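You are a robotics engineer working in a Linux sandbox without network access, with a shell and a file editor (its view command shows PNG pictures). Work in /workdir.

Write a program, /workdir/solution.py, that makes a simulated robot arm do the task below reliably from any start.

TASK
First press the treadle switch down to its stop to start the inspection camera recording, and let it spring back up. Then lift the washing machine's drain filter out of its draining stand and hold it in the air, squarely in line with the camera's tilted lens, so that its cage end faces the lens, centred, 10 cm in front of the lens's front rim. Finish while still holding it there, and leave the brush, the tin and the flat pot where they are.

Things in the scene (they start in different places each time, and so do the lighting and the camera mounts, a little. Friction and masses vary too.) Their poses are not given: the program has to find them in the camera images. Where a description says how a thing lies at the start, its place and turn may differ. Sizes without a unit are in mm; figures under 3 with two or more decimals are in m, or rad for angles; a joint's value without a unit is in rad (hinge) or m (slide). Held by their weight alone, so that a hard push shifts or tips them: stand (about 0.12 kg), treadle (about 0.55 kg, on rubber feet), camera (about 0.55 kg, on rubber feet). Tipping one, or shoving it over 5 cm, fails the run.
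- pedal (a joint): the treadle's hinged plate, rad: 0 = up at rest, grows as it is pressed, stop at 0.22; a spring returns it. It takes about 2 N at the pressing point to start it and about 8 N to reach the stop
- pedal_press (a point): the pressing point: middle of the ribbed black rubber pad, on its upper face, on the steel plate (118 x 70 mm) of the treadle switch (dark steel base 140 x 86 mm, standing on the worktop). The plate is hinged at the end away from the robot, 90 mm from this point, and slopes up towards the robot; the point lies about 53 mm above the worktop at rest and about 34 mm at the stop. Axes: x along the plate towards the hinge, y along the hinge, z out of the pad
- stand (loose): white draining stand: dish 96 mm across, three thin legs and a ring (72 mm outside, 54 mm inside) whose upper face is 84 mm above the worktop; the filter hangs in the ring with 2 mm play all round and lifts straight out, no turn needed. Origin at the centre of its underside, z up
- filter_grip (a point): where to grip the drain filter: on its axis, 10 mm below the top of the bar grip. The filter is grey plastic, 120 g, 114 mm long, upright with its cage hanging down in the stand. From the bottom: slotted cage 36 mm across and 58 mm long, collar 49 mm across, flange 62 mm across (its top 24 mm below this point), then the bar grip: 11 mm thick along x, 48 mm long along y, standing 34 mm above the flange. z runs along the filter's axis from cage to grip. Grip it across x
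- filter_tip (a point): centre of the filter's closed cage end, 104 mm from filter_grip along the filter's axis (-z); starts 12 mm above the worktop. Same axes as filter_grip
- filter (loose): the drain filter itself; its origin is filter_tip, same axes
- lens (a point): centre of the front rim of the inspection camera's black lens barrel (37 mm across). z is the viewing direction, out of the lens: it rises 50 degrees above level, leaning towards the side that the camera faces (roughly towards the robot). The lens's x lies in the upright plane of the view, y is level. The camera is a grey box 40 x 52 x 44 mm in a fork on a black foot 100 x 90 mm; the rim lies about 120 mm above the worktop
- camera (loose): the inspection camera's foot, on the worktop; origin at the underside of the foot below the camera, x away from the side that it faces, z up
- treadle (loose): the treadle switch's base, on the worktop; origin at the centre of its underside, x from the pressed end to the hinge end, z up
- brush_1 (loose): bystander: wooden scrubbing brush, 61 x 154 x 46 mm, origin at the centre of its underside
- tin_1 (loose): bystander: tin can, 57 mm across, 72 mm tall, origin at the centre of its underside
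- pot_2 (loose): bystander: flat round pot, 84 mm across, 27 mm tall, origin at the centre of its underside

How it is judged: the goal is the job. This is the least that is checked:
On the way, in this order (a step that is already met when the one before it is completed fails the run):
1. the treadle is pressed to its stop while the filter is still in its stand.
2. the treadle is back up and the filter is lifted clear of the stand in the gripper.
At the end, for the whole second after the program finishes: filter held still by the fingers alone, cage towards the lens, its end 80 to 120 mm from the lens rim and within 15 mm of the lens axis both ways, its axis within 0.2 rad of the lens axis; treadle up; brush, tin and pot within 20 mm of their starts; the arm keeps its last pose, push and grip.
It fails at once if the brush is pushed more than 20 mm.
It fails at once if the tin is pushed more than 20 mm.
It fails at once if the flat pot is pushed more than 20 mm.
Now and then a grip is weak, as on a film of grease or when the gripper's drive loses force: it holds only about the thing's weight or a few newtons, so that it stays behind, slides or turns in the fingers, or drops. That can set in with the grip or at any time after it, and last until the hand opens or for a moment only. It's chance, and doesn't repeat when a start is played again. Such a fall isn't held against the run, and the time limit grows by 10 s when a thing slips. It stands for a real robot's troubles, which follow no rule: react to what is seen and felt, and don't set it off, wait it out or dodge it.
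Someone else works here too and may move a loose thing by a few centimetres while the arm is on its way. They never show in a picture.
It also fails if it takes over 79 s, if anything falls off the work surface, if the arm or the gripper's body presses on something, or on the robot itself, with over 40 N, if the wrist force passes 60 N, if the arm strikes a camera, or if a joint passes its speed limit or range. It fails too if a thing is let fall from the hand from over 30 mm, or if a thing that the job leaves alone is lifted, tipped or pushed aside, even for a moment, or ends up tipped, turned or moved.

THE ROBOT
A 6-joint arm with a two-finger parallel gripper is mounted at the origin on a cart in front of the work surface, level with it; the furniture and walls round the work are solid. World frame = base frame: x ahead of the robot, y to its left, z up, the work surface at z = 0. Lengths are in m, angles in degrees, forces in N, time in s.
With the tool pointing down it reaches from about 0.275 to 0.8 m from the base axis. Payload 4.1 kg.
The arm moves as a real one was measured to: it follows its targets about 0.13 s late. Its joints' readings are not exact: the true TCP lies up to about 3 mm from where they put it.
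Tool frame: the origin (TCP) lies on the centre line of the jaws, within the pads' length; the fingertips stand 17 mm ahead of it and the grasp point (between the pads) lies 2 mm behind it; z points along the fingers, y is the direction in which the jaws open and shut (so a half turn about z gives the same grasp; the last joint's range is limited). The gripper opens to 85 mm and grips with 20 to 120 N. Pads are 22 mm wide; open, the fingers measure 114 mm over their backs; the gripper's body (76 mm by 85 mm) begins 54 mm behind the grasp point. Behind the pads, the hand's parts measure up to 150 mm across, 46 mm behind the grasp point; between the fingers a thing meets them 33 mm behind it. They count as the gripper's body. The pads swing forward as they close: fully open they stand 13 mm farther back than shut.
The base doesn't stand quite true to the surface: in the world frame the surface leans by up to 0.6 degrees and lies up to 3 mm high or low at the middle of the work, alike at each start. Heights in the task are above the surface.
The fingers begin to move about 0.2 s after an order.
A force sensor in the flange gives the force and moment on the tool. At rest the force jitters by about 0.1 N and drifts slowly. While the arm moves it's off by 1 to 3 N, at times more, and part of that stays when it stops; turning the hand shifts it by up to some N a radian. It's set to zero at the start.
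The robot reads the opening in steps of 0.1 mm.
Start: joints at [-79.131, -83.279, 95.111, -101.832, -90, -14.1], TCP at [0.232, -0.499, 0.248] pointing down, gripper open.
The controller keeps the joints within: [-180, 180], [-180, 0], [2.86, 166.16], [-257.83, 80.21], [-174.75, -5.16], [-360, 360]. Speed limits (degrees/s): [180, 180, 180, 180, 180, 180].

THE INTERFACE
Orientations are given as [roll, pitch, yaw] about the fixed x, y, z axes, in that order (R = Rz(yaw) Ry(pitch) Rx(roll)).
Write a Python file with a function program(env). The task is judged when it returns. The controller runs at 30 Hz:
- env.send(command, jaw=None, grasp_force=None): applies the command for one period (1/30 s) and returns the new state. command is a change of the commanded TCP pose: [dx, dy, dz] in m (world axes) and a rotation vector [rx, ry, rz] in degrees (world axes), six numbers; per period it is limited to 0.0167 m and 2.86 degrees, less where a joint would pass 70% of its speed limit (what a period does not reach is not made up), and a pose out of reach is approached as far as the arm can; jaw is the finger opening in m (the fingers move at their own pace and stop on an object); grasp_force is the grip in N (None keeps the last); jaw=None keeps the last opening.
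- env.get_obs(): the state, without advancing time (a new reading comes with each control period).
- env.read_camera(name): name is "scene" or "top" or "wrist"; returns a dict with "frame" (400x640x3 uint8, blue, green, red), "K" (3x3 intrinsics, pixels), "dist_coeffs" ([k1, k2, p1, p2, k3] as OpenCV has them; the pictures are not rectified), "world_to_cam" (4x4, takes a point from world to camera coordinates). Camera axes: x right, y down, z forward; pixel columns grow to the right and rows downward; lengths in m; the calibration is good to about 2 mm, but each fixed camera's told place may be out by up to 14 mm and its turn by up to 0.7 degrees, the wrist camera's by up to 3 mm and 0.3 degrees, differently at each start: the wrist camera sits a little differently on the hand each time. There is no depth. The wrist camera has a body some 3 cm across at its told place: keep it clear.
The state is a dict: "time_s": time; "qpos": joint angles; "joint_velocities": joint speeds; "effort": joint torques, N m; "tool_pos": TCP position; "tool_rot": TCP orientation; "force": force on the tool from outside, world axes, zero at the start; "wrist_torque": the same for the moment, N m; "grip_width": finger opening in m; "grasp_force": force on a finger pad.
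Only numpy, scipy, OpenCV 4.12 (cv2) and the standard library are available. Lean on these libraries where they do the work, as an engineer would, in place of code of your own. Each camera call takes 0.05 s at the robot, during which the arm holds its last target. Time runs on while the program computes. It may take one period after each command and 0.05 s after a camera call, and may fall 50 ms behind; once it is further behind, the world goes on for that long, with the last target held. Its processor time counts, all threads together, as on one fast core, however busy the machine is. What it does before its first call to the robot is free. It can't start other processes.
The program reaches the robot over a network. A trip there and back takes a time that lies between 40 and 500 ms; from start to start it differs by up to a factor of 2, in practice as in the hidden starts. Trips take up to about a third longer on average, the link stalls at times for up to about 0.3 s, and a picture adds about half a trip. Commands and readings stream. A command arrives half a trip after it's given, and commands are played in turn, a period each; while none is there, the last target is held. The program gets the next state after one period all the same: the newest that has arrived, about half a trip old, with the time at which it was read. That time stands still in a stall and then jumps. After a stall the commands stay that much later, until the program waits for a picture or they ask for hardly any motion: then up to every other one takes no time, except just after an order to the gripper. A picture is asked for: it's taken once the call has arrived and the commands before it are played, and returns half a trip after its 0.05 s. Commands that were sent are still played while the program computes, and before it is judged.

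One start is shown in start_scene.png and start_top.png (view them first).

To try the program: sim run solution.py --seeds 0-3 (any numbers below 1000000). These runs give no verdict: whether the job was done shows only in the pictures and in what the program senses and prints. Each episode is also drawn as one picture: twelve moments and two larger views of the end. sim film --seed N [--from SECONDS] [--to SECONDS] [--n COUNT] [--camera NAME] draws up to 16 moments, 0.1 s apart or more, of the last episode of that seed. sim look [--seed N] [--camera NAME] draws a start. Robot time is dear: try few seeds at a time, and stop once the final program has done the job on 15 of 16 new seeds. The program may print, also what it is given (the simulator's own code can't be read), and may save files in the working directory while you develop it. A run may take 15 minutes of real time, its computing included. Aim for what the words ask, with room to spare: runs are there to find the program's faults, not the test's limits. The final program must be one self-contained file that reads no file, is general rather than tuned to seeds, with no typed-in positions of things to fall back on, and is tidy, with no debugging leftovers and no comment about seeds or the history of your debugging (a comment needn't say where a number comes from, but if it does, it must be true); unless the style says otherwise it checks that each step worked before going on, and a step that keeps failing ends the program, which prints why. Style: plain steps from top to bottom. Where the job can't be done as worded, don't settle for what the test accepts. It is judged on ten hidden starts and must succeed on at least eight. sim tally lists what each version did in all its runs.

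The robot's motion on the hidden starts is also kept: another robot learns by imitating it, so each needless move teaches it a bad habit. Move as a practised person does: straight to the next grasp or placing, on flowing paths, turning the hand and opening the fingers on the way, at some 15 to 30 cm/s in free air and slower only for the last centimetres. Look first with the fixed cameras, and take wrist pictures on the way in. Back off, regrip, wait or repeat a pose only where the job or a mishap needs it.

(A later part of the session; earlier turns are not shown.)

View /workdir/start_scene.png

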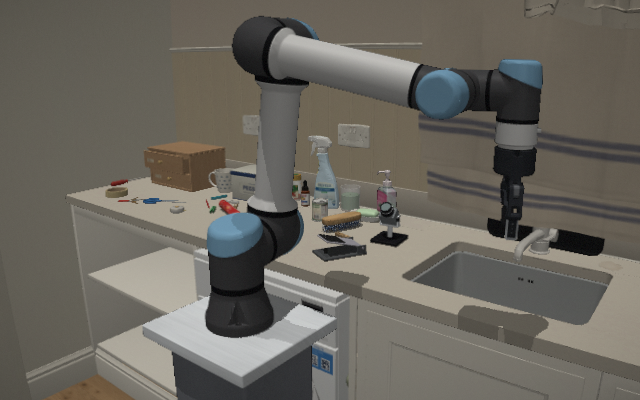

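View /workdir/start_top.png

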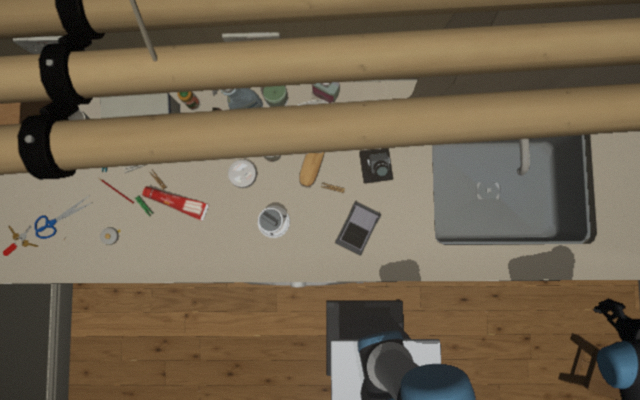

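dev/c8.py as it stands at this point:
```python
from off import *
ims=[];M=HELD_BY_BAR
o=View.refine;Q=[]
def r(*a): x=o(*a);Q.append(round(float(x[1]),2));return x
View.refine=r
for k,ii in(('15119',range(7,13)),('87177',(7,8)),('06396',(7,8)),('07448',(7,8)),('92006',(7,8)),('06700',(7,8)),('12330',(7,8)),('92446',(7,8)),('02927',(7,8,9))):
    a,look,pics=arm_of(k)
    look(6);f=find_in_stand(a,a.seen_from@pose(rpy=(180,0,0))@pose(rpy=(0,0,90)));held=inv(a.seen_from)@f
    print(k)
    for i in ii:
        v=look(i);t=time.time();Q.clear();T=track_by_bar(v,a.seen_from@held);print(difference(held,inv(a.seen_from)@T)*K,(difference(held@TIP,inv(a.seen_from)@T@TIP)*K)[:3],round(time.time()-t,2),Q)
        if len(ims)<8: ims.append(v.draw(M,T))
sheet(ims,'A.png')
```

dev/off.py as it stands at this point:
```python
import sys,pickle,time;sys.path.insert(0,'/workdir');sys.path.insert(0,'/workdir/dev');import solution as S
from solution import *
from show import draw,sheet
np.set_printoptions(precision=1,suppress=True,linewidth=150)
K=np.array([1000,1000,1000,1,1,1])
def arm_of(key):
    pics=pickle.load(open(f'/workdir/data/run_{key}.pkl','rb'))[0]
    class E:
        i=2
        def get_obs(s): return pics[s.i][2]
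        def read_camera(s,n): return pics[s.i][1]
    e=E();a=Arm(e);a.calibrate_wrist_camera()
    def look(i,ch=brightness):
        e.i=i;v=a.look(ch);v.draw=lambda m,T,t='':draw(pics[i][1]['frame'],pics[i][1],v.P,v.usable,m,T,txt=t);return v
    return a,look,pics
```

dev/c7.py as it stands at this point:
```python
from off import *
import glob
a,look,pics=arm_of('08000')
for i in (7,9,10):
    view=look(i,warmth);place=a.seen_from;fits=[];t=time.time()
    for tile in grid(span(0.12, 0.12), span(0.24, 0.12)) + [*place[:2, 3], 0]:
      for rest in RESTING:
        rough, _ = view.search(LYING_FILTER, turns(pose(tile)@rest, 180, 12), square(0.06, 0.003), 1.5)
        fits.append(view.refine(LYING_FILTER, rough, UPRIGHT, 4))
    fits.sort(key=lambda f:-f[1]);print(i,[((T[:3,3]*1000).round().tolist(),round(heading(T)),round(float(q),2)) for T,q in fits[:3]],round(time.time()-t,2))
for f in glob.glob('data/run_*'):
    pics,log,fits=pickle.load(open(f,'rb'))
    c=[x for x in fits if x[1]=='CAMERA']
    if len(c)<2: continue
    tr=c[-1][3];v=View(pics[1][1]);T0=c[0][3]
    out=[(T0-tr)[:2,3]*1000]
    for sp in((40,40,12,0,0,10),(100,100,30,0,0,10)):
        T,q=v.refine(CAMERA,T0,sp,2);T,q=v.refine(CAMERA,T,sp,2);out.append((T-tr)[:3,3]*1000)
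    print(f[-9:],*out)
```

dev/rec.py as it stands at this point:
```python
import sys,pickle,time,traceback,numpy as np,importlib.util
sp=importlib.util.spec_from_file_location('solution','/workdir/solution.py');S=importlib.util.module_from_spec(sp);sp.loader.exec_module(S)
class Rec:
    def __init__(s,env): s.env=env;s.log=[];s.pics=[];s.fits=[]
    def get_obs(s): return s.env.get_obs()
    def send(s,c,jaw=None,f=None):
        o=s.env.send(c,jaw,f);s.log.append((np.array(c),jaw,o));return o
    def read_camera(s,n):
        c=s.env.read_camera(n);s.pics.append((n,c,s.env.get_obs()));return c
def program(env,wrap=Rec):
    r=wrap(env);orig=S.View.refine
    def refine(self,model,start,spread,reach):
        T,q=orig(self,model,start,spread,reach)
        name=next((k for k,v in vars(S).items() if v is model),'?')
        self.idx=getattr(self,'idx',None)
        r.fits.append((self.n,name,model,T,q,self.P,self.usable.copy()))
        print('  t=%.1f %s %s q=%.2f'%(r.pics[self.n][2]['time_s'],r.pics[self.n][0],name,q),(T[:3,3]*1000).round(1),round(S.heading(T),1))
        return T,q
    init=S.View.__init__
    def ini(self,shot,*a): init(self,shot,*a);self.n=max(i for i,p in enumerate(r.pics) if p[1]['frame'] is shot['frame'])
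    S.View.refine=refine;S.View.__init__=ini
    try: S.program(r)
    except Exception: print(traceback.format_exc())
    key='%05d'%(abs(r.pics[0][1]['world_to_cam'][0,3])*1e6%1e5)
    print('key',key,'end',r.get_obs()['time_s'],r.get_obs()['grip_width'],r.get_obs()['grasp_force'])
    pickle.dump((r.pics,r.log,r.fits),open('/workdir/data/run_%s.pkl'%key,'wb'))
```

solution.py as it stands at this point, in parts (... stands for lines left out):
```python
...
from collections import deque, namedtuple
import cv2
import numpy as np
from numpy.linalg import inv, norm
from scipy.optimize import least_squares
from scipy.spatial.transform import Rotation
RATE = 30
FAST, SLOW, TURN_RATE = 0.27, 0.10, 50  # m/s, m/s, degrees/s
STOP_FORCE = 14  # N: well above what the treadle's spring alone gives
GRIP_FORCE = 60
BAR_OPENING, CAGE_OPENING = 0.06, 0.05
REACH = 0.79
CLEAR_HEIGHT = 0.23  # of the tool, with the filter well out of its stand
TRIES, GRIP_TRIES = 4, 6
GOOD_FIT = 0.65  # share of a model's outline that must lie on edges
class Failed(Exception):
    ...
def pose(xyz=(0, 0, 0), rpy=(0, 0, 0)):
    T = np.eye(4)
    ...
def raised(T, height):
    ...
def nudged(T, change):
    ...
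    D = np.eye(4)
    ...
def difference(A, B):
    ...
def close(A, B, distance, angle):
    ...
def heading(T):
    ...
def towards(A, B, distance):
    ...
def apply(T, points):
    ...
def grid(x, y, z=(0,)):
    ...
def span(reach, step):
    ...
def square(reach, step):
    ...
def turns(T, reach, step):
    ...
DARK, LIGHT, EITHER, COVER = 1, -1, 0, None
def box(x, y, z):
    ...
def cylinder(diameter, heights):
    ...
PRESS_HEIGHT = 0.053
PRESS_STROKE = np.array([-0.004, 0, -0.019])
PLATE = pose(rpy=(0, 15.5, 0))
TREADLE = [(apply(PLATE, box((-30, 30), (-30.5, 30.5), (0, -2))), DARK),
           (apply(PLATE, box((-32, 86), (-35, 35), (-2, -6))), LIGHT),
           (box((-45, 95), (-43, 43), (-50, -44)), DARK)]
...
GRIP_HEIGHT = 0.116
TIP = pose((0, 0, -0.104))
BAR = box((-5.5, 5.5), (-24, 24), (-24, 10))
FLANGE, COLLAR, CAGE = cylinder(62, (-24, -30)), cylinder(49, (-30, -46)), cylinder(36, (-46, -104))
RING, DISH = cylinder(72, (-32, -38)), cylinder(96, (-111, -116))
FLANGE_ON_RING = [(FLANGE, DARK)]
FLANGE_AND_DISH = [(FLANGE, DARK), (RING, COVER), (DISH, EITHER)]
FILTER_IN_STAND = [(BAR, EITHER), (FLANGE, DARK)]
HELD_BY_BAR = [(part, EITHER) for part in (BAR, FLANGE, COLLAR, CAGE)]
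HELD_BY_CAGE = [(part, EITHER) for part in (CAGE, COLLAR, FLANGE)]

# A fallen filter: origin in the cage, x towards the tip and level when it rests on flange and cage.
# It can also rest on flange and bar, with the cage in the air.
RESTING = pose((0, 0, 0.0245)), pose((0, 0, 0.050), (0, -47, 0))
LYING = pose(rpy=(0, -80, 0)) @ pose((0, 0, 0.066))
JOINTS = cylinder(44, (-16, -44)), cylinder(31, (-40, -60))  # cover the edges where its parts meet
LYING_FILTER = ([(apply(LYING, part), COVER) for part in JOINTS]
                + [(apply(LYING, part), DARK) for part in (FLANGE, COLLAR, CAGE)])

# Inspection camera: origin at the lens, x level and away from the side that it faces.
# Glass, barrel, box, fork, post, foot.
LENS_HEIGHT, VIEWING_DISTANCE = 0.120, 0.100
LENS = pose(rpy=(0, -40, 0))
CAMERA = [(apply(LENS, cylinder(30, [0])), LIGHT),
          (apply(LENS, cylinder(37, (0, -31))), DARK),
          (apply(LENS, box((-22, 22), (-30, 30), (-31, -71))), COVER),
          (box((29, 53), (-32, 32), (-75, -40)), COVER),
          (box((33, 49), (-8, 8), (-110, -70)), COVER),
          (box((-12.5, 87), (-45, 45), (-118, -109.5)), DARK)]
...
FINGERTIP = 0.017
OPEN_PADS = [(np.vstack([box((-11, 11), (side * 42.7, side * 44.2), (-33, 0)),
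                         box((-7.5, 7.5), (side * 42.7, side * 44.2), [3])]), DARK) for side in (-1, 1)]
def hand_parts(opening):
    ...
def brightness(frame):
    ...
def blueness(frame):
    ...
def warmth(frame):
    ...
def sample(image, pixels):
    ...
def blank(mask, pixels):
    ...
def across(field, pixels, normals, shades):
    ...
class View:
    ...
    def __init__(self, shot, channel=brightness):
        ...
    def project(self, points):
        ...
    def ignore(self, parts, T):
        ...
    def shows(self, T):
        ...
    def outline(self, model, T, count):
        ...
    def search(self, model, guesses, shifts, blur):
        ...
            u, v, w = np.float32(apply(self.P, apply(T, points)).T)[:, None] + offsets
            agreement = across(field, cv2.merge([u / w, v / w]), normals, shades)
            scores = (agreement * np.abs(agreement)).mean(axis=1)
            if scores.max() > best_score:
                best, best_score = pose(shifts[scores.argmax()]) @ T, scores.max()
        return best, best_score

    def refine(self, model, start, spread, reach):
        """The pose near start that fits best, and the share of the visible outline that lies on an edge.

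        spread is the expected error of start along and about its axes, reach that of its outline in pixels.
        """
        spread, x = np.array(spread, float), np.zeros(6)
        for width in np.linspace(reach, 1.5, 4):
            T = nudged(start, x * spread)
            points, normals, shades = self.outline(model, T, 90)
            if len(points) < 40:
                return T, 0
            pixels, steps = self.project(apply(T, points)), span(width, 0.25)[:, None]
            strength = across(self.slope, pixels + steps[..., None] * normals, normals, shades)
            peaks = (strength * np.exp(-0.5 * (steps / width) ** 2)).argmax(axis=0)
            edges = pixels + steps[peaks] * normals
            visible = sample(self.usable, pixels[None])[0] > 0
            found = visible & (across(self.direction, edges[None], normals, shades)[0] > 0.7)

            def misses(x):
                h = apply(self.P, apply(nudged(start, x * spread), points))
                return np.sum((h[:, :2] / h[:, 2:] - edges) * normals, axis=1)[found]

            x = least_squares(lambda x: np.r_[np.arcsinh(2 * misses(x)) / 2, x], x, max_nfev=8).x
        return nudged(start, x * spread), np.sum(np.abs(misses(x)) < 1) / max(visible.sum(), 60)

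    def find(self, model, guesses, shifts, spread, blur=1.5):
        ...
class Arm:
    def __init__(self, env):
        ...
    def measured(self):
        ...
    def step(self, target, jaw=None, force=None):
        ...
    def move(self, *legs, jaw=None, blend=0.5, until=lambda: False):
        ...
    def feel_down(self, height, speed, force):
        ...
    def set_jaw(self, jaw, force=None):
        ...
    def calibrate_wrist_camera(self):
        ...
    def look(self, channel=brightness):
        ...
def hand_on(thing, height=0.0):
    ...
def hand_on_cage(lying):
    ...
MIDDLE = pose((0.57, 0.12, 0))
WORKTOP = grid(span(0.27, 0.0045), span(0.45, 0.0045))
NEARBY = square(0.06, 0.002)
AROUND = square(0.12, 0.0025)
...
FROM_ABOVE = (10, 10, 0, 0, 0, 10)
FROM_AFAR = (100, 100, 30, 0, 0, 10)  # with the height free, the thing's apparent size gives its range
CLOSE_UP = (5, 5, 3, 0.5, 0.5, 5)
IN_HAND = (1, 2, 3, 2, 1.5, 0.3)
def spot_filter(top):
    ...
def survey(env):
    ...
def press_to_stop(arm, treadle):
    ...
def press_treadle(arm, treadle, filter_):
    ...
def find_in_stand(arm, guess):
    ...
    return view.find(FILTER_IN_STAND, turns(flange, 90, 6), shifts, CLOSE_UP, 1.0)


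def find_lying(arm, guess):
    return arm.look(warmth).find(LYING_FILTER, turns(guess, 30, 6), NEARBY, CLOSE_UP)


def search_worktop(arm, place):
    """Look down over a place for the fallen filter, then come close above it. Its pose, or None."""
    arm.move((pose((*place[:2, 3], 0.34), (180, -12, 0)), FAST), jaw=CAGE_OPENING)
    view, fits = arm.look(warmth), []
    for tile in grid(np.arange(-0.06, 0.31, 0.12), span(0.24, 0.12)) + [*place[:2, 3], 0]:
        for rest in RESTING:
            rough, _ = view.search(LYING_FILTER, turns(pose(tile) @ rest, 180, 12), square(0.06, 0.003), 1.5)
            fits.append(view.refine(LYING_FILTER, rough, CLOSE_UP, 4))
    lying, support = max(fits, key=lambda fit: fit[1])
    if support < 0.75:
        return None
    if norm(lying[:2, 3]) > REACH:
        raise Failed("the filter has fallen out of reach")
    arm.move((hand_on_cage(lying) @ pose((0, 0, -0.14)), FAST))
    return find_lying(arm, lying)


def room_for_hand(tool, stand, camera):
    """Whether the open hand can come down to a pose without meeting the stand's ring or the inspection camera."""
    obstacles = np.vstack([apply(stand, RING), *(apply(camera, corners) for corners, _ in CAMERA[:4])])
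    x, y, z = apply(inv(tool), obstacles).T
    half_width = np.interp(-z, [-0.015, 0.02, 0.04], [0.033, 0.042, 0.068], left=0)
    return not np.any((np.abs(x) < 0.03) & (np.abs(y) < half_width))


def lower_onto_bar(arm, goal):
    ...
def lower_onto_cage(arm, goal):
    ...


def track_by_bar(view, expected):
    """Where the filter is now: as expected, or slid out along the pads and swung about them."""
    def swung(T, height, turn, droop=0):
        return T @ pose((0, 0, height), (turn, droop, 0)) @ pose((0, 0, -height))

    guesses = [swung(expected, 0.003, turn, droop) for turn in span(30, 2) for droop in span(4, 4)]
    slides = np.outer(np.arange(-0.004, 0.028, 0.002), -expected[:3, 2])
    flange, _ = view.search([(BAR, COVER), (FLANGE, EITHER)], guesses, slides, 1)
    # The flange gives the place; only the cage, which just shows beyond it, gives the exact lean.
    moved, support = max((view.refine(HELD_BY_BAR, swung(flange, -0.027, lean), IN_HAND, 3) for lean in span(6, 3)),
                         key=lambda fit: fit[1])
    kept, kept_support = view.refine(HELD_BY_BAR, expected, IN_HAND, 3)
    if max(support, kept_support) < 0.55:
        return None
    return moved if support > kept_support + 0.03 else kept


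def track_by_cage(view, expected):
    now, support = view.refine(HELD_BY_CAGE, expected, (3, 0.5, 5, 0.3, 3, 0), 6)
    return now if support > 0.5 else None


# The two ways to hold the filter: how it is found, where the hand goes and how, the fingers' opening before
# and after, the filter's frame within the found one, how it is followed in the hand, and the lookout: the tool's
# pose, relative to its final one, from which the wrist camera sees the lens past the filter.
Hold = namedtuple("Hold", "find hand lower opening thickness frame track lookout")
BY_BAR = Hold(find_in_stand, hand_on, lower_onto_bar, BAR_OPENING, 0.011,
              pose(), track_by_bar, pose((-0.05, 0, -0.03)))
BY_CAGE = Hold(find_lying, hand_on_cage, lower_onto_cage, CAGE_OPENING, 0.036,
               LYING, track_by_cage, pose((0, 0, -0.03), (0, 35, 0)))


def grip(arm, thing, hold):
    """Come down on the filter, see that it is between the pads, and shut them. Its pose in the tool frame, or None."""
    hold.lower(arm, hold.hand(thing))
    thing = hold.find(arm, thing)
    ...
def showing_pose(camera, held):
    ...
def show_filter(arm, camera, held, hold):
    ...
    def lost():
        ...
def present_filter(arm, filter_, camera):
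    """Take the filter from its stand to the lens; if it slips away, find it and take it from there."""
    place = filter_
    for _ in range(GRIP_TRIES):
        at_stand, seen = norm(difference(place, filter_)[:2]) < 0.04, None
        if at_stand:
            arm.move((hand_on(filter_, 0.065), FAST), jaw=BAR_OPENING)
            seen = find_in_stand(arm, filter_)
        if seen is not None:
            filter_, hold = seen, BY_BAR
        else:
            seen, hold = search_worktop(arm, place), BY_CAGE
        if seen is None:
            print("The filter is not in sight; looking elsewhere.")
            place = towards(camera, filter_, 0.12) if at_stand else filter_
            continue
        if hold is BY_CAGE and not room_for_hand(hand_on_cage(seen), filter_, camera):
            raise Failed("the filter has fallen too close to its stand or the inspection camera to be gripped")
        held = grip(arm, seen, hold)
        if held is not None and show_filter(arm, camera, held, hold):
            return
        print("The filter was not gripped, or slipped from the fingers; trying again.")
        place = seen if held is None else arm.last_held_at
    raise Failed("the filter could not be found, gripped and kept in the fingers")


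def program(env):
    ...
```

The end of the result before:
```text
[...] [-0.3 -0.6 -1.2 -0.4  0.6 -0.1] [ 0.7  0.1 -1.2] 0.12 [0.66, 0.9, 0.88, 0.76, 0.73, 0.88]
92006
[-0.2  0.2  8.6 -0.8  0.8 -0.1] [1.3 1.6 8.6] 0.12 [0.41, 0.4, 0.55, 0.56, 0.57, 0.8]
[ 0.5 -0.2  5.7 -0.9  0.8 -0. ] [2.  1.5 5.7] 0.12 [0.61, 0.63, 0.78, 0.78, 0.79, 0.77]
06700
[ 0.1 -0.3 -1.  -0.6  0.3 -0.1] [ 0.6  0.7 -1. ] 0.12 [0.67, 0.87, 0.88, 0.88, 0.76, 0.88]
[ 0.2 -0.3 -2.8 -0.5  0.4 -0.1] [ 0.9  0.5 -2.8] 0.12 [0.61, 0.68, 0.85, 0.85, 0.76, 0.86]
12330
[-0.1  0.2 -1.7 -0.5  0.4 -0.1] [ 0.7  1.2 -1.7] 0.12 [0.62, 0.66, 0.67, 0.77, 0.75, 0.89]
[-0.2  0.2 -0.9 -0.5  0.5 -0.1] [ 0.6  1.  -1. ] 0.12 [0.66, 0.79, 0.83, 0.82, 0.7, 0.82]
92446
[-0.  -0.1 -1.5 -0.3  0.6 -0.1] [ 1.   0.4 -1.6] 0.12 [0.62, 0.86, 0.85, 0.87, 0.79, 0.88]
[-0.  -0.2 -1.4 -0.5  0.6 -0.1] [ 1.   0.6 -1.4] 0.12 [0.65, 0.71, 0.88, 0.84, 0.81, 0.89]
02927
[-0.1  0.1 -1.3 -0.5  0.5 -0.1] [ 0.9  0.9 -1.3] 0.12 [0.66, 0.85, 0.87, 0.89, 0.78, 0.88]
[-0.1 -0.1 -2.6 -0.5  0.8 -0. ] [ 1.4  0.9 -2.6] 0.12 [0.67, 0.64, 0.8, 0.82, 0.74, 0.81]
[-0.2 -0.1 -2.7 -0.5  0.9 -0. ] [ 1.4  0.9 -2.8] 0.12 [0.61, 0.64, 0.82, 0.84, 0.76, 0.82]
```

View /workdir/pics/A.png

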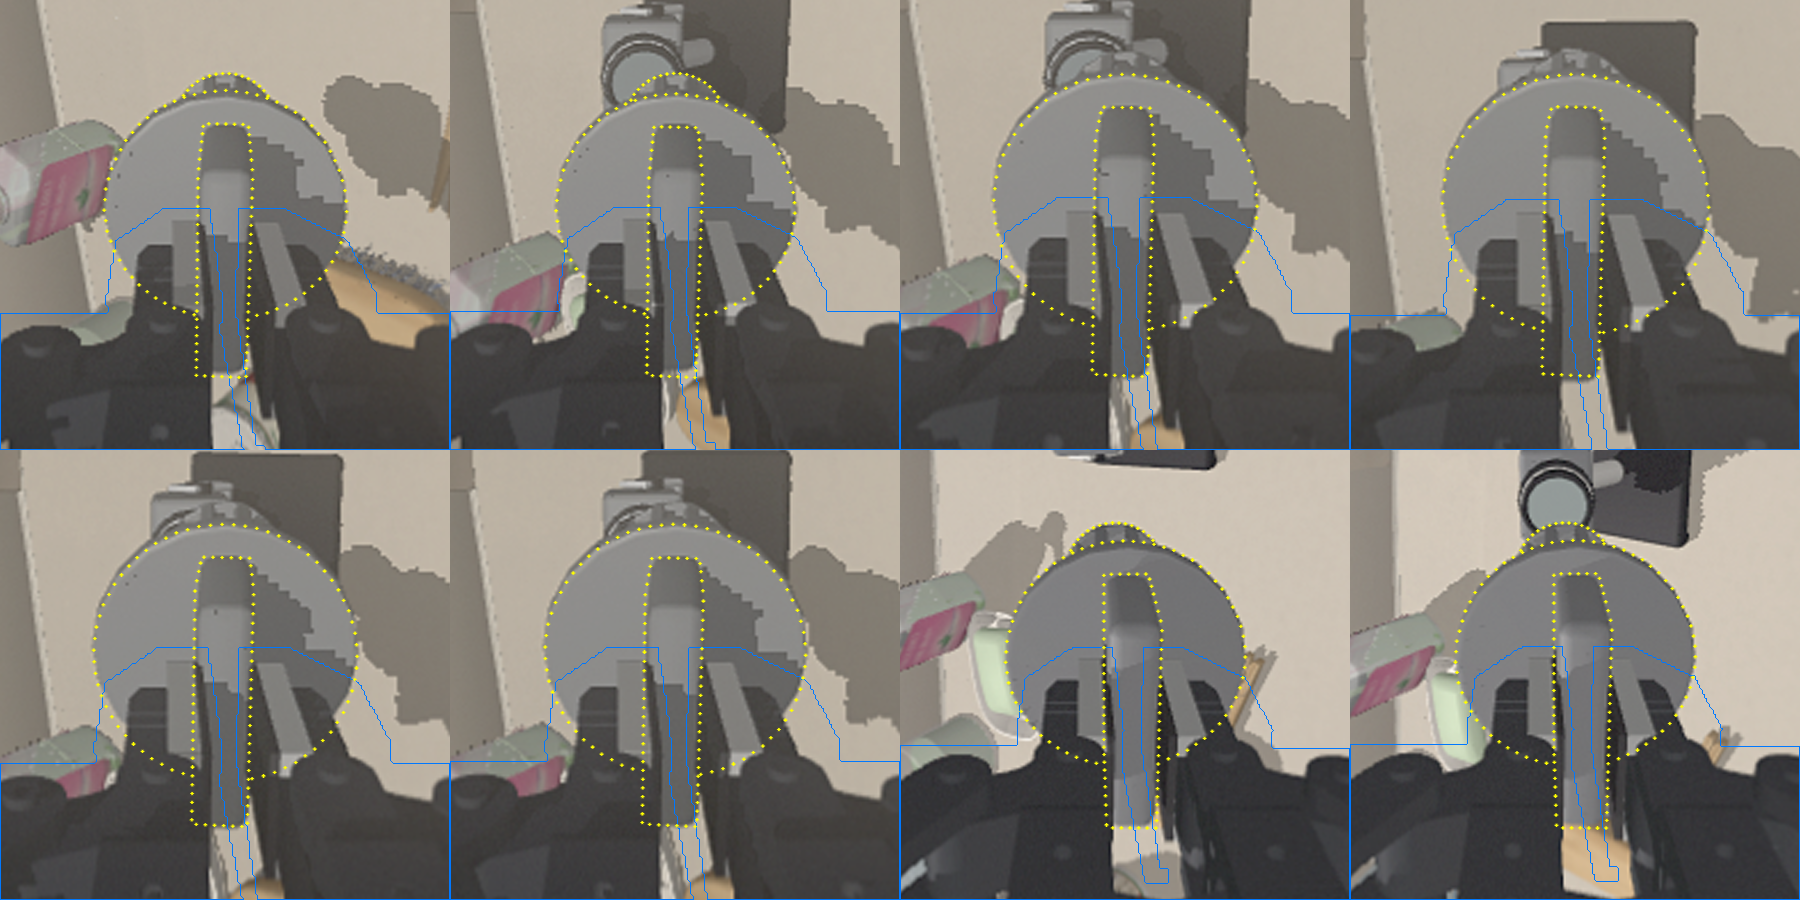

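```bash
cd /workdir; python3 - <<'E'
s=open('solution.py').read()
def rep(a,b):
    global s
    assert s.count(a)==1,(a,s.count(a)); s=s.replace(a,b)
rep("def refine(self, model, start, spread, reach):","def refine(self, model, start, spread, reach, least=60):")
rep("""reach that of its outline in pixels.
""","""reach that of its outline in pixels.
        The share is taken of no fewer than least points, so that a fit gains nothing by hiding its outline.
""")
rep("max(visible.sum(), 60)","max(visible.sum(), least)")
a=s.index("    guesses = [swung(");b=s.index("def track_by_cage")
s=s[:a]+'''    kept, kept_support = view.refine(HELD_BY_BAR, expected, IN_HAND, 3, 110)
    if kept_support > 0.8:
        return kept
    guesses = [swung(expected, 0.003, turn, droop) for turn in span(30, 2) for droop in span(4, 4)]
    slides = np.outer(np.arange(-0.004, 0.028, 0.002), -expected[:3, 2])
    flange, _ = view.search([(BAR, COVER), (FLANGE, EITHER)], guesses, slides, 1)
    # The flange gives the place; only the cage, which just shows beyond it, gives the exact lean.
    fits = [view.refine(HELD_BY_BAR, swung(flange, -0.027, lean), IN_HAND, 3, 110) for lean in span(9, 3)]
    now, support = max(fits + [(kept, kept_support + 0.03)], key=lambda fit: fit[1])
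    return now if support > 0.5 else None


'''+s[b:]
open('solution.py','w').write(s)
E
python3 dev/c8.py; sed -i 's/def refine(self,model,start,spread,reach):/def refine(self,model,*a):/; s/orig(self,model,start,spread,reach)/orig(self,model,*a)/' dev/rec.py
```

```text
15119
[-1.5  0.5 21.  -4.4  1.  -0. ] [ 0.3  8.4 20.7] 0.14 [0.45, 0.61, 0.85, 0.85, 0.85, 0.69, 0.65, 0.61]
[-3.1  0.4 22.2 -4.2  1.7  0. ] [-0.1  8.1 21.9] 0.13 [0.47, 0.82, 0.84, 0.87, 0.67, 0.68, 0.7, 0.65]
[-3.4  0.5 23.1 -4.   1.9  0. ] [ 0.1  7.8 22.8] 0.13 [0.44, 0.74, 0.86, 0.8, 0.69, 0.71, 0.69, 0.65]
[-3.3  0.4 23.9 -4.1  1.8  0. ] [-0.1  7.8 23.6] 0.14 [0.52, 0.89, 0.81, 0.85, 0.69, 0.7, 0.7, 0.64]
[-3.1  0.4 23.  -4.3  1.5  0.1] [-0.4  8.2 22.7] 0.13 [0.49, 0.76, 0.85, 0.86, 0.67, 0.7, 0.67, 0.69]
[-3.3  0.4 23.1 -4.3  1.7  0. ] [-0.2  8.3 22.7] 0.13 [0.5, 0.86, 0.87, 0.87, 0.69, 0.7, 0.69, 0.65]
87177
[ 0.6  0.3  9.8 -0.5  0.8  0. ] [2.  1.3 9.8] 0.13 [0.7, 0.61, 0.66, 0.63, 0.81, 0.81, 0.8, 0.58]
[ 0.8  0.3  9.  -0.6  0.7 -0. ] [2.  1.3 9. ] 0.14 [0.72, 0.62, 0.64, 0.64, 0.75, 0.75, 0.76, 0.59]
06396
[-0.2 -0.2 -2.1 -0.2  0.6 -0. ] [ 0.9  0.2 -2.1] 0.14 [0.71, 0.52, 0.6, 0.75, 0.72, 0.69, 0.65, 0.49]
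[ 0.1 -0.4 -1.5 -0.5  0.3 -0.1] [ 0.5  0.6 -1.5] 0.14 [0.71, 0.59, 0.63, 0.71, 0.71, 0.7, 0.5, 0.45]
07448
[-0.4 -0.4 -1.2 -0.2  0.6 -0.2] [ 0.7 -0.1 -1.2] 0.13 [0.8, 0.59, 0.82, 0.82, 0.8, 0.77, 0.67, 0.46]
[-0.3 -0.6 -1.2 -0.4  0.6 -0.1] [ 0.7  0.1 -1.2] 0.13 [0.8, 0.67, 0.66, 0.83, 0.8, 0.67, 0.62, 0.49]
92006
[-0.2  0.2  8.6 -0.8  0.8 -0.1] [1.3 1.6 8.6] 0.14 [0.75, 0.41, 0.41, 0.4, 0.53, 0.51, 0.49, 0.48]
[ 0.5 -0.2  5.7 -0.9  0.8 -0. ] [2.  1.5 5.7] 0.13 [0.72, 0.62, 0.61, 0.63, 0.74, 0.74, 0.74, 0.65]
06700
[ 0.1 -0.3 -1.  -0.6  0.3 -0.1] [ 0.6  0.7 -1. ] 0.13 [0.79, 0.63, 0.66, 0.77, 0.78, 0.79, 0.62, 0.62]
[ 0.2 -0.3 -2.8 -0.5  0.4 -0.1] [ 0.9  0.5 -2.8] 0.14 [0.76, 0.67, 0.61, 0.68, 0.77, 0.75, 0.65, 0.61]
12330
[-0.1  0.2 -1.7 -0.5  0.4 -0.1] [ 0.7  1.2 -1.7] 0.02 [0.81]
[-0.2  0.2 -0.9 -0.5  0.5 -0.1] [ 0.6  1.  -1. ] 0.14 [0.75, 0.61, 0.66, 0.75, 0.75, 0.76, 0.63, 0.61]
92446
[-0.  -0.1 -1.5 -0.3  0.6 -0.1] [ 1.   0.4 -1.6] 0.02 [0.81]
[-0.  -0.2 -1.4 -0.5  0.6 -0.1] [ 1.   0.6 -1.4] 0.02 [0.82]
02927
[-0.1  0.1 -1.3 -0.5  0.5 -0.1] [ 0.9  0.9 -1.3] 0.13 [0.79, 0.57, 0.63, 0.77, 0.77, 0.8, 0.65, 0.54]
[-0.1 -0.1 -2.6 -0.5  0.8 -0. ] [ 1.4  0.9 -2.6] 0.13 [0.72, 0.65, 0.67, 0.61, 0.71, 0.73, 0.63, 0.55]
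[-0.2 -0.1 -2.7 -0.5  0.9 -0. ] [ 1.4  0.9 -2.8] 0.13 [0.73, 0.64, 0.61, 0.62, 0.72, 0.75, 0.65, 0.53]
```

```bash
cd /workdir; python3 - <<'E'
import pickle,cv2,numpy as np
pics,_=pickle.load(open('data/explore.pkl','rb'));W=[p[1] for p in pics[2:]]
def tri(a,ua,b,ub):
    P=[c['K']@c['world_to_cam'][:3] for c in(a,b)]
    X=cv2.triangulatePoints(*P,np.float64(ua),np.float64(ub));X=X/X[3];print(X[:3,0].round(3),[((p@X)[:2,0]/(p@X)[2]).round() for p in P])
tri(W[4],(153,137),W[2],(205,222))
q=pickle.load(open('data/run_06953.pkl','rb'))[0]
tri(q[7][1],(378,48),q[10][1],(345,160));tri(q[7][1],(343,33),q[10][1],(323,85))
print([np.linalg.inv(q[i][1]['world_to_cam'])[:3,3].round(3) for i in(7,10)])
cv2.imwrite('pics/B.png',(255*(np.vstack([np.hstack([W[4]['frame'],W[2]['frame']]),np.hstack([q[7][1]['frame'],q[10][1]['frame']])])/255)**.5).astype(np.uint8))
E
```

View /workdir/pics/B.png

```text
[ 0.69  -0.057  0.257] [array([128., 105.]), array([216., 236.])]
[ 0.701 -0.044  0.298] [array([378.,  48.]), array([345., 160.])]
[ 0.805 -0.035  0.099] [array([341.,  32.]), array([325.,  86.])]
[array([ 0.625, -0.011,  0.478]), array([ 0.69 , -0.03 ,  0.477])]
```

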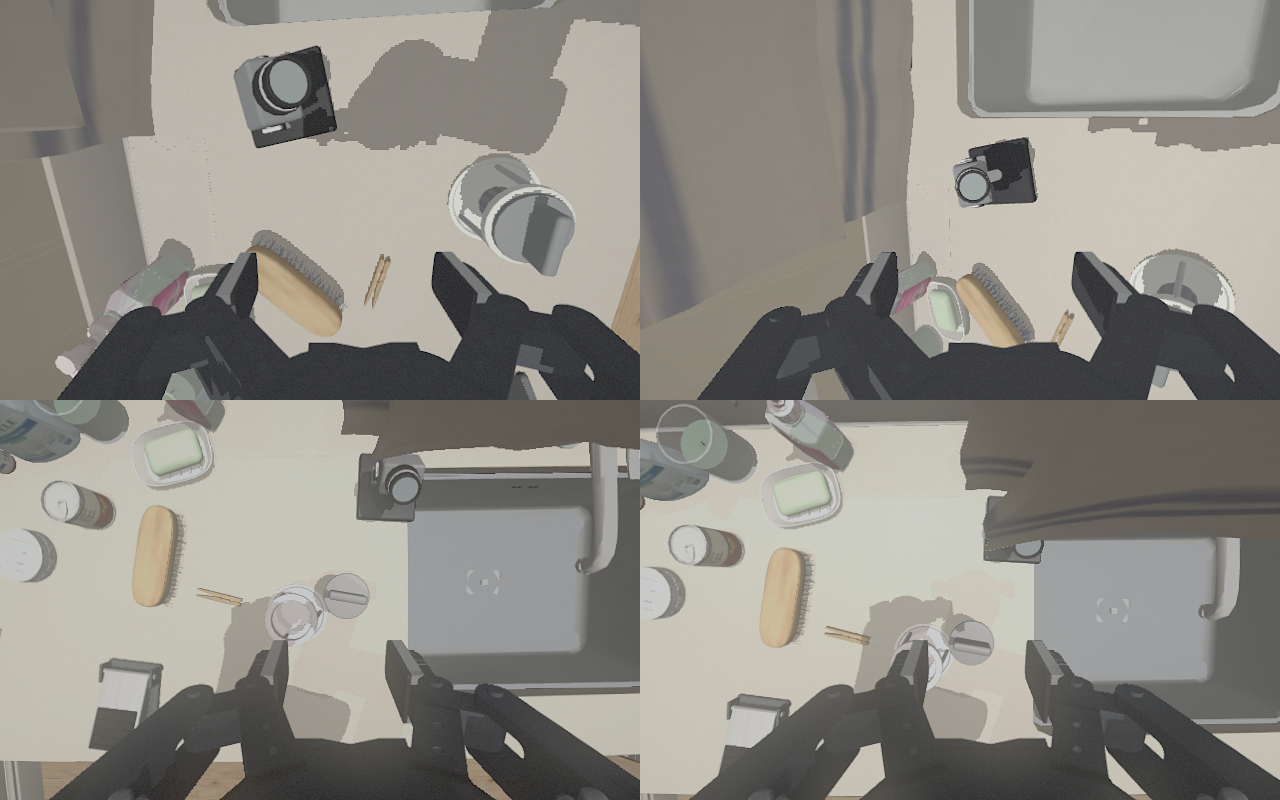

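```bash
cd /workdir; python3 - <<'E'
s=open('solution.py').read()
def rep(a,b):
    global s
    assert s.count(a)==1,(a,s.count(a)); s=s.replace(a,b)
rep('''    if kept_support > 0.8:
        return kept
''','')
a=s.index("def search_worktop");b=s.index("def room_for_hand")
s=s[:a]+s[b:]
rep('''# A fallen filter: origin in the cage, x towards the tip and level when it rests on flange and cage.
# It can also rest on flange and bar, with the cage in the air.
RESTING = pose((0, 0, 0.0245)), pose((0, 0, 0.050), (0, -47, 0))
''','''# A filter on its side: origin in the cage, x towards the tip and level when it rests on flange and cage.
''')
rep("               LYING, track_by_cage, pose((0, 0, -0.03), (0, 35, 0)))\n","""               LYING @ pose(rpy=(0, 0, -50)), track_by_cage, pose((0, 0, -0.03), (0, 35, 0)))

# How a fallen filter can come to rest: on flange and cage, on flange and bar, or upright on its tip.
RESTS = [(LYING_FILTER, turns(pose((0, 0, 0.0245)), 180, 12), BY_CAGE),
         (LYING_FILTER, turns(pose((0, 0, 0.050), (0, -47, 0)), 180, 12), BY_CAGE),
         (FLANGE_ON_RING, [inv(TIP)], BY_BAR)]


def search_worktop(arm, place):
    \"\"\"Look over the worktop round a place, then check the best matches from close by. (pose, hold), or None.\"\"\"
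    arm.move((pose((*place[:2, 3], 0.34), (180, -12, 0)), FAST), jaw=CAGE_OPENING)
    view, fits = arm.look(warmth), []
    for tile in grid(np.arange(-0.06, 0.31, 0.12), span(0.24, 0.12)) + [*place[:2, 3], 0]:
        for model, guesses, hold in RESTS:
            rough, _ = view.search(model, [pose(tile) @ T for T in guesses], square(0.06, 0.003), 1.5)
            fits.append((*view.refine(model, rough, CLOSE_UP, 4), hold))
    rough, support, hold = max(fits, key=lambda fit: fit[1])
    if support < 0.78:
        return None, None
    if norm(rough[:2, 3]) > REACH:
        raise Failed("the filter has fallen out of reach")
    arm.move((hold.hand(rough) @ pose((0, 0, -0.14)), FAST), jaw=hold.opening)
    return hold.find(arm, rough), hold
""")
rep("then check the best matches from close by. (pose, hold), or None.","then check the best match from close by. Its pose and hold.")
rep("seen, hold = search_worktop(arm, place), BY_CAGE","seen, hold = search_worktop(arm, place)")
open('solution.py','w').write(s)
E
cat > dev/c7.py <<'E'
from off import *
for k,ii in(('06953',(7,9,10)),('80302',(7,9,10,12)),('18585',(8,)),('08000',(7,))):
  a,look,pics=arm_of(k)
  for i in ii:
    view=look(i,warmth);place=a.seen_from;fits=[];t=time.time()
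    for tile in grid(np.arange(-0.06, 0.31, 0.12), span(0.24, 0.12)) + [*place[:2, 3], 0]:
        for n,(model, guesses, hold) in enumerate(RESTS):
            rough, _ = view.search(model, [pose(tile) @ T for T in guesses], square(0.06, 0.003), 1.5)
            fits.append((*view.refine(model, rough, CLOSE_UP, 4), n))
    fits.sort(key=lambda f:-f[1]);print(k,i,[((T[:3,3]*1000).round().tolist(),n,round(float(q),2)) for T,q,n in fits[:4]],round(time.time()-t,2))
E
python3 dev/c7.py; sed -n '/the steps/,$p' solution.py
```

```text
06953 7 [([600.0, -46.0, 101.0], 2, 1.0), ([573.0, 33.0, 106.0], 2, 0.65), ([897.0, -85.0, 25.0], 0, 0.55), ([757.0, -123.0, 102.0], 2, 0.51)] 2.19
06953 9 [([601.0, -47.0, 101.0], 2, 0.94), ([574.0, 35.0, 42.0], 1, 0.54), ([572.0, 20.0, 103.0], 2, 0.52), ([759.0, -124.0, 103.0], 2, 0.48)] 2.18
06953 10 [([600.0, -47.0, 100.0], 2, 0.91), ([888.0, 161.0, 26.0], 0, 0.57), ([597.0, 22.0, 105.0], 2, 0.57), ([905.0, 179.0, 49.0], 1, 0.51)] 2.12
80302 7 [([683.0, 342.0, 49.0], 1, 0.72), ([739.0, 375.0, 26.0], 0, 0.63), ([682.0, 344.0, 103.0], 2, 0.6), ([502.0, 408.0, 104.0], 2, 0.57)] 2.07
80302 9 [([684.0, 347.0, 102.0], 2, 0.79), ([676.0, 341.0, 54.0], 1, 0.66), ([674.0, 355.0, 55.0], 1, 0.64), ([510.0, 422.0, 106.0], 2, 0.53)] 2.07
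80302 10 [([795.0, 30.0, 22.0], 0, 0.95), ([684.0, 339.0, 50.0], 1, 0.76), ([684.0, 339.0, 50.0], 1, 0.76), ([685.0, 343.0, 103.0], 2, 0.69)] 1.9
80302 12 [([429.0, 262.0, 111.0], 2, 0.59), ([469.0, 326.0, 25.0], 0, 0.57), ([472.0, 299.0, 105.0], 2, 0.42), ([506.0, 283.0, 25.0], 0, 0.41)] 1.57
18585 8 [([803.0, 56.0, 21.0], 0, 0.97), ([803.0, 57.0, 22.0], 0, 0.92), ([724.0, 365.0, 51.0], 1, 0.73), ([767.0, 416.0, 26.0], 0, 0.68)] 2.11
08000 7 [([453.0, 53.0, 48.0], 1, 0.83), ([719.0, 376.0, 25.0], 0, 0.54), ([531.0, 330.0, 107.0], 2, 0.5), ([531.0, 330.0, 108.0], 2, 0.5)] 1.7
# ---------------------------------------------------------------- the steps

MIDDLE = pose((0.57, 0.12, 0))
WORKTOP = grid(span(0.27, 0.0045), span(0.45, 0.0045))
NEARBY = square(0.06, 0.002)
AROUND = square(0.12, 0.0025)

# How far a fit is expected to move along (mm) and about (degrees) the thing's own axes.
FROM_ABOVE = (10, 10, 0, 0, 0, 10)
FROM_AFAR = (100, 100, 30, 0, 0, 10)  # with the height free, the thing's apparent size gives its range
CLOSE_UP = (5, 5, 3, 0.5, 0.5, 5)
IN_HAND = (1, 2, 3, 2, 1.5, 0.3)


def spot_filter(top):
    """Of the best few dark discs in the top picture, the one that also has the stand's dish round it."""
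    shifts, candidates = WORKTOP, []
    for _ in range(6):
        disc, _ = top.search(FLANGE_ON_RING, [raised(MIDDLE, GRIP_HEIGHT)], shifts, 0.4)
        candidates.append(top.search(FLANGE_AND_DISH, [disc], square(0.004, 0.001), 0.1))
        shifts = shifts[norm((MIDDLE - disc)[:2, 3] + shifts[:, :2], axis=1) > 0.02]
    flange, score = max(candidates, key=lambda candidate: candidate[1])
    if score < 0.45:
        return None
    # The edges inside the flange are mostly the bar's long sides, which face along the filter's x.
    slopes = sample(top.slope, top.project(apply(flange, box(span(14, 2), span(14, 2), [-5])))[None])[0]
    centre, *ends = top.project(apply(flange, np.array([[0, 0, 0], [0.01, 0, 0], [0, 0.01, 0]])))
    x, y = np.linalg.svd(slopes @ (ends - centre).T, full_matrices=False)[2][0]
    return flange @ pose(rpy=(0, 0, (np.degrees(np.arctan2(y, x)) + 90) % 180 - 90))


def survey(env):
    """Rough poses of the treadle, the filter and the inspection camera, from the fixed cameras."""
    for _ in range(TRIES):
        top, scene = env.read_camera("top"), env.read_camera("scene")
        treadle = View(top).find(TREADLE, turns(raised(MIDDLE, PRESS_HEIGHT), 60, 12), WORKTOP, FROM_ABOVE, 0.8)
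        camera = View(scene).find(CAMERA, turns(raised(MIDDLE, LENS_HEIGHT), 40, 20), WORKTOP, FROM_AFAR, 0.7)
        if treadle is None or camera is None:
            continue
        camera[2, 3] = LENS_HEIGHT
        blue = View(top, blueness)
        blue.ignore([corners for corners, _ in TREADLE], treadle)
        blue.ignore([cylinder(100, [0])], camera)
        filter_ = spot_filter(blue)
        if filter_ is not None:
            return treadle, filter_, camera
    raise Failed("the fixed cameras do not show the treadle, the filter and the inspection camera")


def press_to_stop(arm, treadle):
    """Press along the pad's own path, creeping the last millimetres. True if the stop was felt."""
    touch = hand_on(treadle, FINGERTIP + 0.001)
    stop = pose(treadle[:3, :3] @ PRESS_STROKE) @ touch
    unloaded = arm.state["force"][2]
    arm.move((raised(touch, 0.02), SLOW), (touch, 0.06), (raised(stop, 0.0025), 0.03), blend=0.35)
    felt = arm.feel_down(stop[2, 3] - 0.007, 0.003, unloaded + STOP_FORCE)
    return felt and abs(arm.state["tool_pos"][2] - stop[2, 3]) < 0.005


def press_treadle(arm, treadle, filter_):
    """Press the treadle to its stop with shut fingers, and see it back up while leaving for the filter."""
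    hover = hand_on(treadle, 0.075)
    arm.move((towards(raised(hover, 0.07), arm.target, 0.06), FAST), (hover, FAST), jaw=0)
    seen = arm.look().find(TREADLE, turns(treadle, 20, 5), NEARBY, CLOSE_UP)
    for _ in range(TRIES):
        if seen is None:
            arm.move((hand_on(treadle, 0.14), SLOW))
            seen = arm.look().find(TREADLE, turns(treadle, 40, 5), AROUND, CLOSE_UP)
            continue
        treadle = seen
        stopped = press_to_stop(arm, treadle)
        arm.move((hand_on(treadle, 0.03), SLOW), (towards(hand_on(treadle, 0.11), filter_, 0.025), FAST), blend=0.3)
        seen = arm.look().find(TREADLE, turns(treadle, 20, 5), NEARBY, CLOSE_UP)
        if stopped and seen is not None and abs(seen[2, 3] - treadle[2, 3]) < 0.006:
            return
        print("The treadle's stop was not felt, or it was not seen back up; trying again.")
    raise Failed("the treadle could not be pressed to its stop and seen back up")


def find_in_stand(arm, guess):
    """The filter in its stand, where it may also sit high after falling back."""
    view = arm.look()
    flange, _ = view.search(FLANGE_ON_RING, [guess, raised(guess, 0.012)], NEARBY, 1.5)
    shifts = grid(span(0.004, 0.002), span(0.004, 0.002), span(0.012, 0.004))
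    return view.find(FILTER_IN_STAND, turns(flange, 90, 6), shifts, CLOSE_UP, 1.0)


def find_lying(arm, guess):
    return arm.look(warmth).find(LYING_FILTER, turns(guess, 30, 6), NEARBY, CLOSE_UP)


def room_for_hand(tool, stand, camera):
    """Whether the open hand can come down to a pose without meeting the stand's ring or the inspection camera."""
    obstacles = np.vstack([apply(stand, RING), *(apply(camera, corners) for corners, _ in CAMERA[:4])])
    x, y, z = apply(inv(tool), obstacles).T
    half_width = np.interp(-z, [-0.015, 0.02, 0.04], [0.033, 0.042, 0.068], left=0)
    return not np.any((np.abs(x) < 0.03) & (np.abs(y) < half_width))


def lower_onto_bar(arm, goal):
    unloaded = arm.state["force"]
    arm.move((raised(goal, 0.035), 0.14), (goal, 0.08), blend=0.4,
             until=lambda: norm(arm.state["force"] - unloaded) > 10)


def lower_onto_cage(arm, goal):
    """Go down by feel, since a fallen filter may lie against something."""
    arm.move((raised(goal, 0.035), 0.14))
    if arm.feel_down(goal[2, 3], 0.008, arm.state["force"][2] + 6):
        arm.move((raised(goal, 0.1), SLOW), blend=0.2)
        raise Failed("something beside the fallen filter is in the way of the fingers")


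def track_by_bar(view, expected):
    """Where the filter is now: as expected, or slid out along the pads and swung about them."""
    def swung(T, height, turn, droop=0):
        return T @ pose((0, 0, height), (turn, droop, 0)) @ pose((0, 0, -height))

    kept, kept_support = view.refine(HELD_BY_BAR, expected, IN_HAND, 3, 110)
    guesses = [swung(expected, 0.003, turn, droop) for turn in span(30, 2) for droop in span(4, 4)]
    slides = np.outer(np.arange(-0.004, 0.028, 0.002), -expected[:3, 2])
    flange, _ = view.search([(BAR, COVER), (FLANGE, EITHER)], guesses, slides, 1)
    # The flange gives the place; only the cage, which just shows beyond it, gives the exact lean.
    fits = [view.refine(HELD_BY_BAR, swung(flange, -0.027, lean), IN_HAND, 3, 110) for lean in span(9, 3)]
    now, support = max(fits + [(kept, kept_support + 0.03)], key=lambda fit: fit[1])
    return now if support > 0.5 else None


def track_by_cage(view, expected):
    now, support = view.refine(HELD_BY_CAGE, expected, (3, 0.5, 5, 0.3, 3, 0), 6)
    return now if support > 0.5 else None


# The two ways to hold the filter: how it is found, where the hand goes and how, the fingers' opening before
# and after, the filter's frame within the found one, how it is followed in the hand, and the lookout: the tool's
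# pose, relative to its final one, from which the wrist camera sees the lens past the filter.
Hold = namedtuple("Hold", "find hand lower opening thickness frame track lookout")
BY_BAR = Hold(find_in_stand, hand_on, lower_onto_bar, BAR_OPENING, 0.011,
              pose(), track_by_bar, pose((-0.05, 0, -0.03)))
BY_CAGE = Hold(find_lying, hand_on_cage, lower_onto_cage, CAGE_OPENING, 0.036,
               LYING @ pose(rpy=(0, 0, -50)), track_by_cage, pose((0, 0, -0.03), (0, 35, 0)))

# How a fallen filter can come to rest: on flange and cage, on flange and bar, or upright on its tip.
RESTS = [(LYING_FILTER, turns(pose((0, 0, 0.0245)), 180, 12), BY_CAGE),
         (LYING_FILTER, turns(pose((0, 0, 0.050), (0, -47, 0)), 180, 12), BY_CAGE),
         (FLANGE_ON_RING, [inv(TIP)], BY_BAR)]


def search_worktop(arm, place):
    """Look over the worktop round a place, then check the best match from close by. Its pose and hold."""
    arm.move((pose((*place[:2, 3], 0.34), (180, -12, 0)), FAST), jaw=CAGE_OPENING)
    view, fits = arm.look(warmth), []
    for tile in grid(np.arange(-0.06, 0.31, 0.12), span(0.24, 0.12)) + [*place[:2, 3], 0]:
        for model, guesses, hold in RESTS:
            rough, _ = view.search(model, [pose(tile) @ T for T in guesses], square(0.06, 0.003), 1.5)
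            fits.append((*view.refine(model, rough, CLOSE_UP, 4), hold))
    rough, support, hold = max(fits, key=lambda fit: fit[1])
    if support < 0.78:
        return None, None
    if norm(rough[:2, 3]) > REACH:
        raise Failed("the filter has fallen out of reach")
    arm.move((hold.hand(rough) @ pose((0, 0, -0.14)), FAST), jaw=hold.opening)
    return hold.find(arm, rough), hold


def grip(arm, thing, hold):
    """Come down on the filter, see that it is between the pads, and shut them. Its pose in the tool frame, or None."""
    hold.lower(arm, hold.hand(thing))
    thing = hold.find(arm, thing)
    if thing is not None and close(arm.target, hold.hand(thing), 0.012, 15):
        if not close(arm.target, hold.hand(thing), 0.004, 6):
            arm.move((hold.hand(thing), SLOW), blend=0.3)
        arm.set_jaw(0, GRIP_FORCE)
        if abs(arm.state["grip_width"] - hold.thickness) < 0.004:
            return inv(arm.target) @ thing @ hold.frame
        arm.set_jaw(hold.opening)
    arm.move((raised(arm.target, 0.065), SLOW))
    return None


def showing_pose(camera, held):
    """The tool pose that puts the held filter on the lens axis, its tip at the viewing distance."""
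    return camera @ LENS @ pose((0, 0, VIEWING_DISTANCE)) @ inv(held @ TIP)


def show_filter(arm, camera, held, hold):
    """Lift the filter and carry it to the lens until it is seen in line and still. False if it leaves the fingers."""
    def lost():
        return arm.state["grip_width"] < hold.thickness - 0.005

    clear = raised(arm.target, CLEAR_HEIGHT - arm.target[2, 3])
    arm.move((clear, 0.18), (showing_pose(camera, held) @ hold.lookout, FAST), until=lost)
    for _ in range(2 * TRIES):
        if lost():
            return False
        view = arm.look()
        now = hold.track(view, arm.seen_from @ held)
        if now is None:
            continue
        still, held = close(arm.seen_from @ held, now, 0.004, 3), inv(arm.seen_from) @ now
        view.ignore((FLANGE, COLLAR, CAGE), now)
        seen = view.find(CAMERA, turns(camera, 20, 10), AROUND, CLOSE_UP) if view.shows(camera) else camera
        if seen is None:
            arm.move((raised(showing_pose(camera, held) @ hold.lookout, 0.05), SLOW), until=lost)
            continue
        camera, goal = seen, showing_pose(seen, held)
        if not close(arm.seen_from @ held @ TIP, goal @ held @ TIP, 0.005, 3):
            arm.move((goal, 0.12), until=lost)
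        elif still and not lost():
            return True
    raise Failed("the filter could not be seen to stay in line with the lens")


def present_filter(arm, filter_, camera):
    """Take the filter from its stand to the lens; if it slips away, find it and take it from there."""
    place = filter_
    for _ in range(GRIP_TRIES):
        at_stand, seen = norm(difference(place, filter_)[:2]) < 0.04, None
        if at_stand:
            arm.move((hand_on(filter_, 0.065), FAST), jaw=BAR_OPENING)
            seen = find_in_stand(arm, filter_)
        if seen is not None:
            filter_, hold = seen, BY_BAR
        else:
            seen, hold = search_worktop(arm, place)
        if seen is None:
            print("The filter is not in sight; looking elsewhere.")
            place = towards(camera, filter_, 0.12) if at_stand else filter_
            continue
        if hold is BY_CAGE and not room_for_hand(hand_on_cage(seen), filter_, camera):
            raise Failed("the filter has fallen too close to its stand or the inspection camera to be gripped")
        held = grip(arm, seen, hold)
        if held is not None and show_filter(arm, camera, held, hold):
            return
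        print("The filter was not gripped, or slipped from the fingers; trying again.")
        place = seen if held is None else arm.last_held_at
    raise Failed("the filter could not be found, gripped and kept in the fingers")


def program(env):
    cv2.setNumThreads(1)
    arm = Arm(env)
    try:
        treadle, filter_, camera = survey(env)
        arm.calibrate_wrist_camera()
        press_treadle(arm, treadle, filter_)
        present_filter(arm, filter_, camera)
        print("Done: the treadle was pressed and the filter is held in line with the lens.")
    except Failed as reason:
        print("Stopped:", reason)
```

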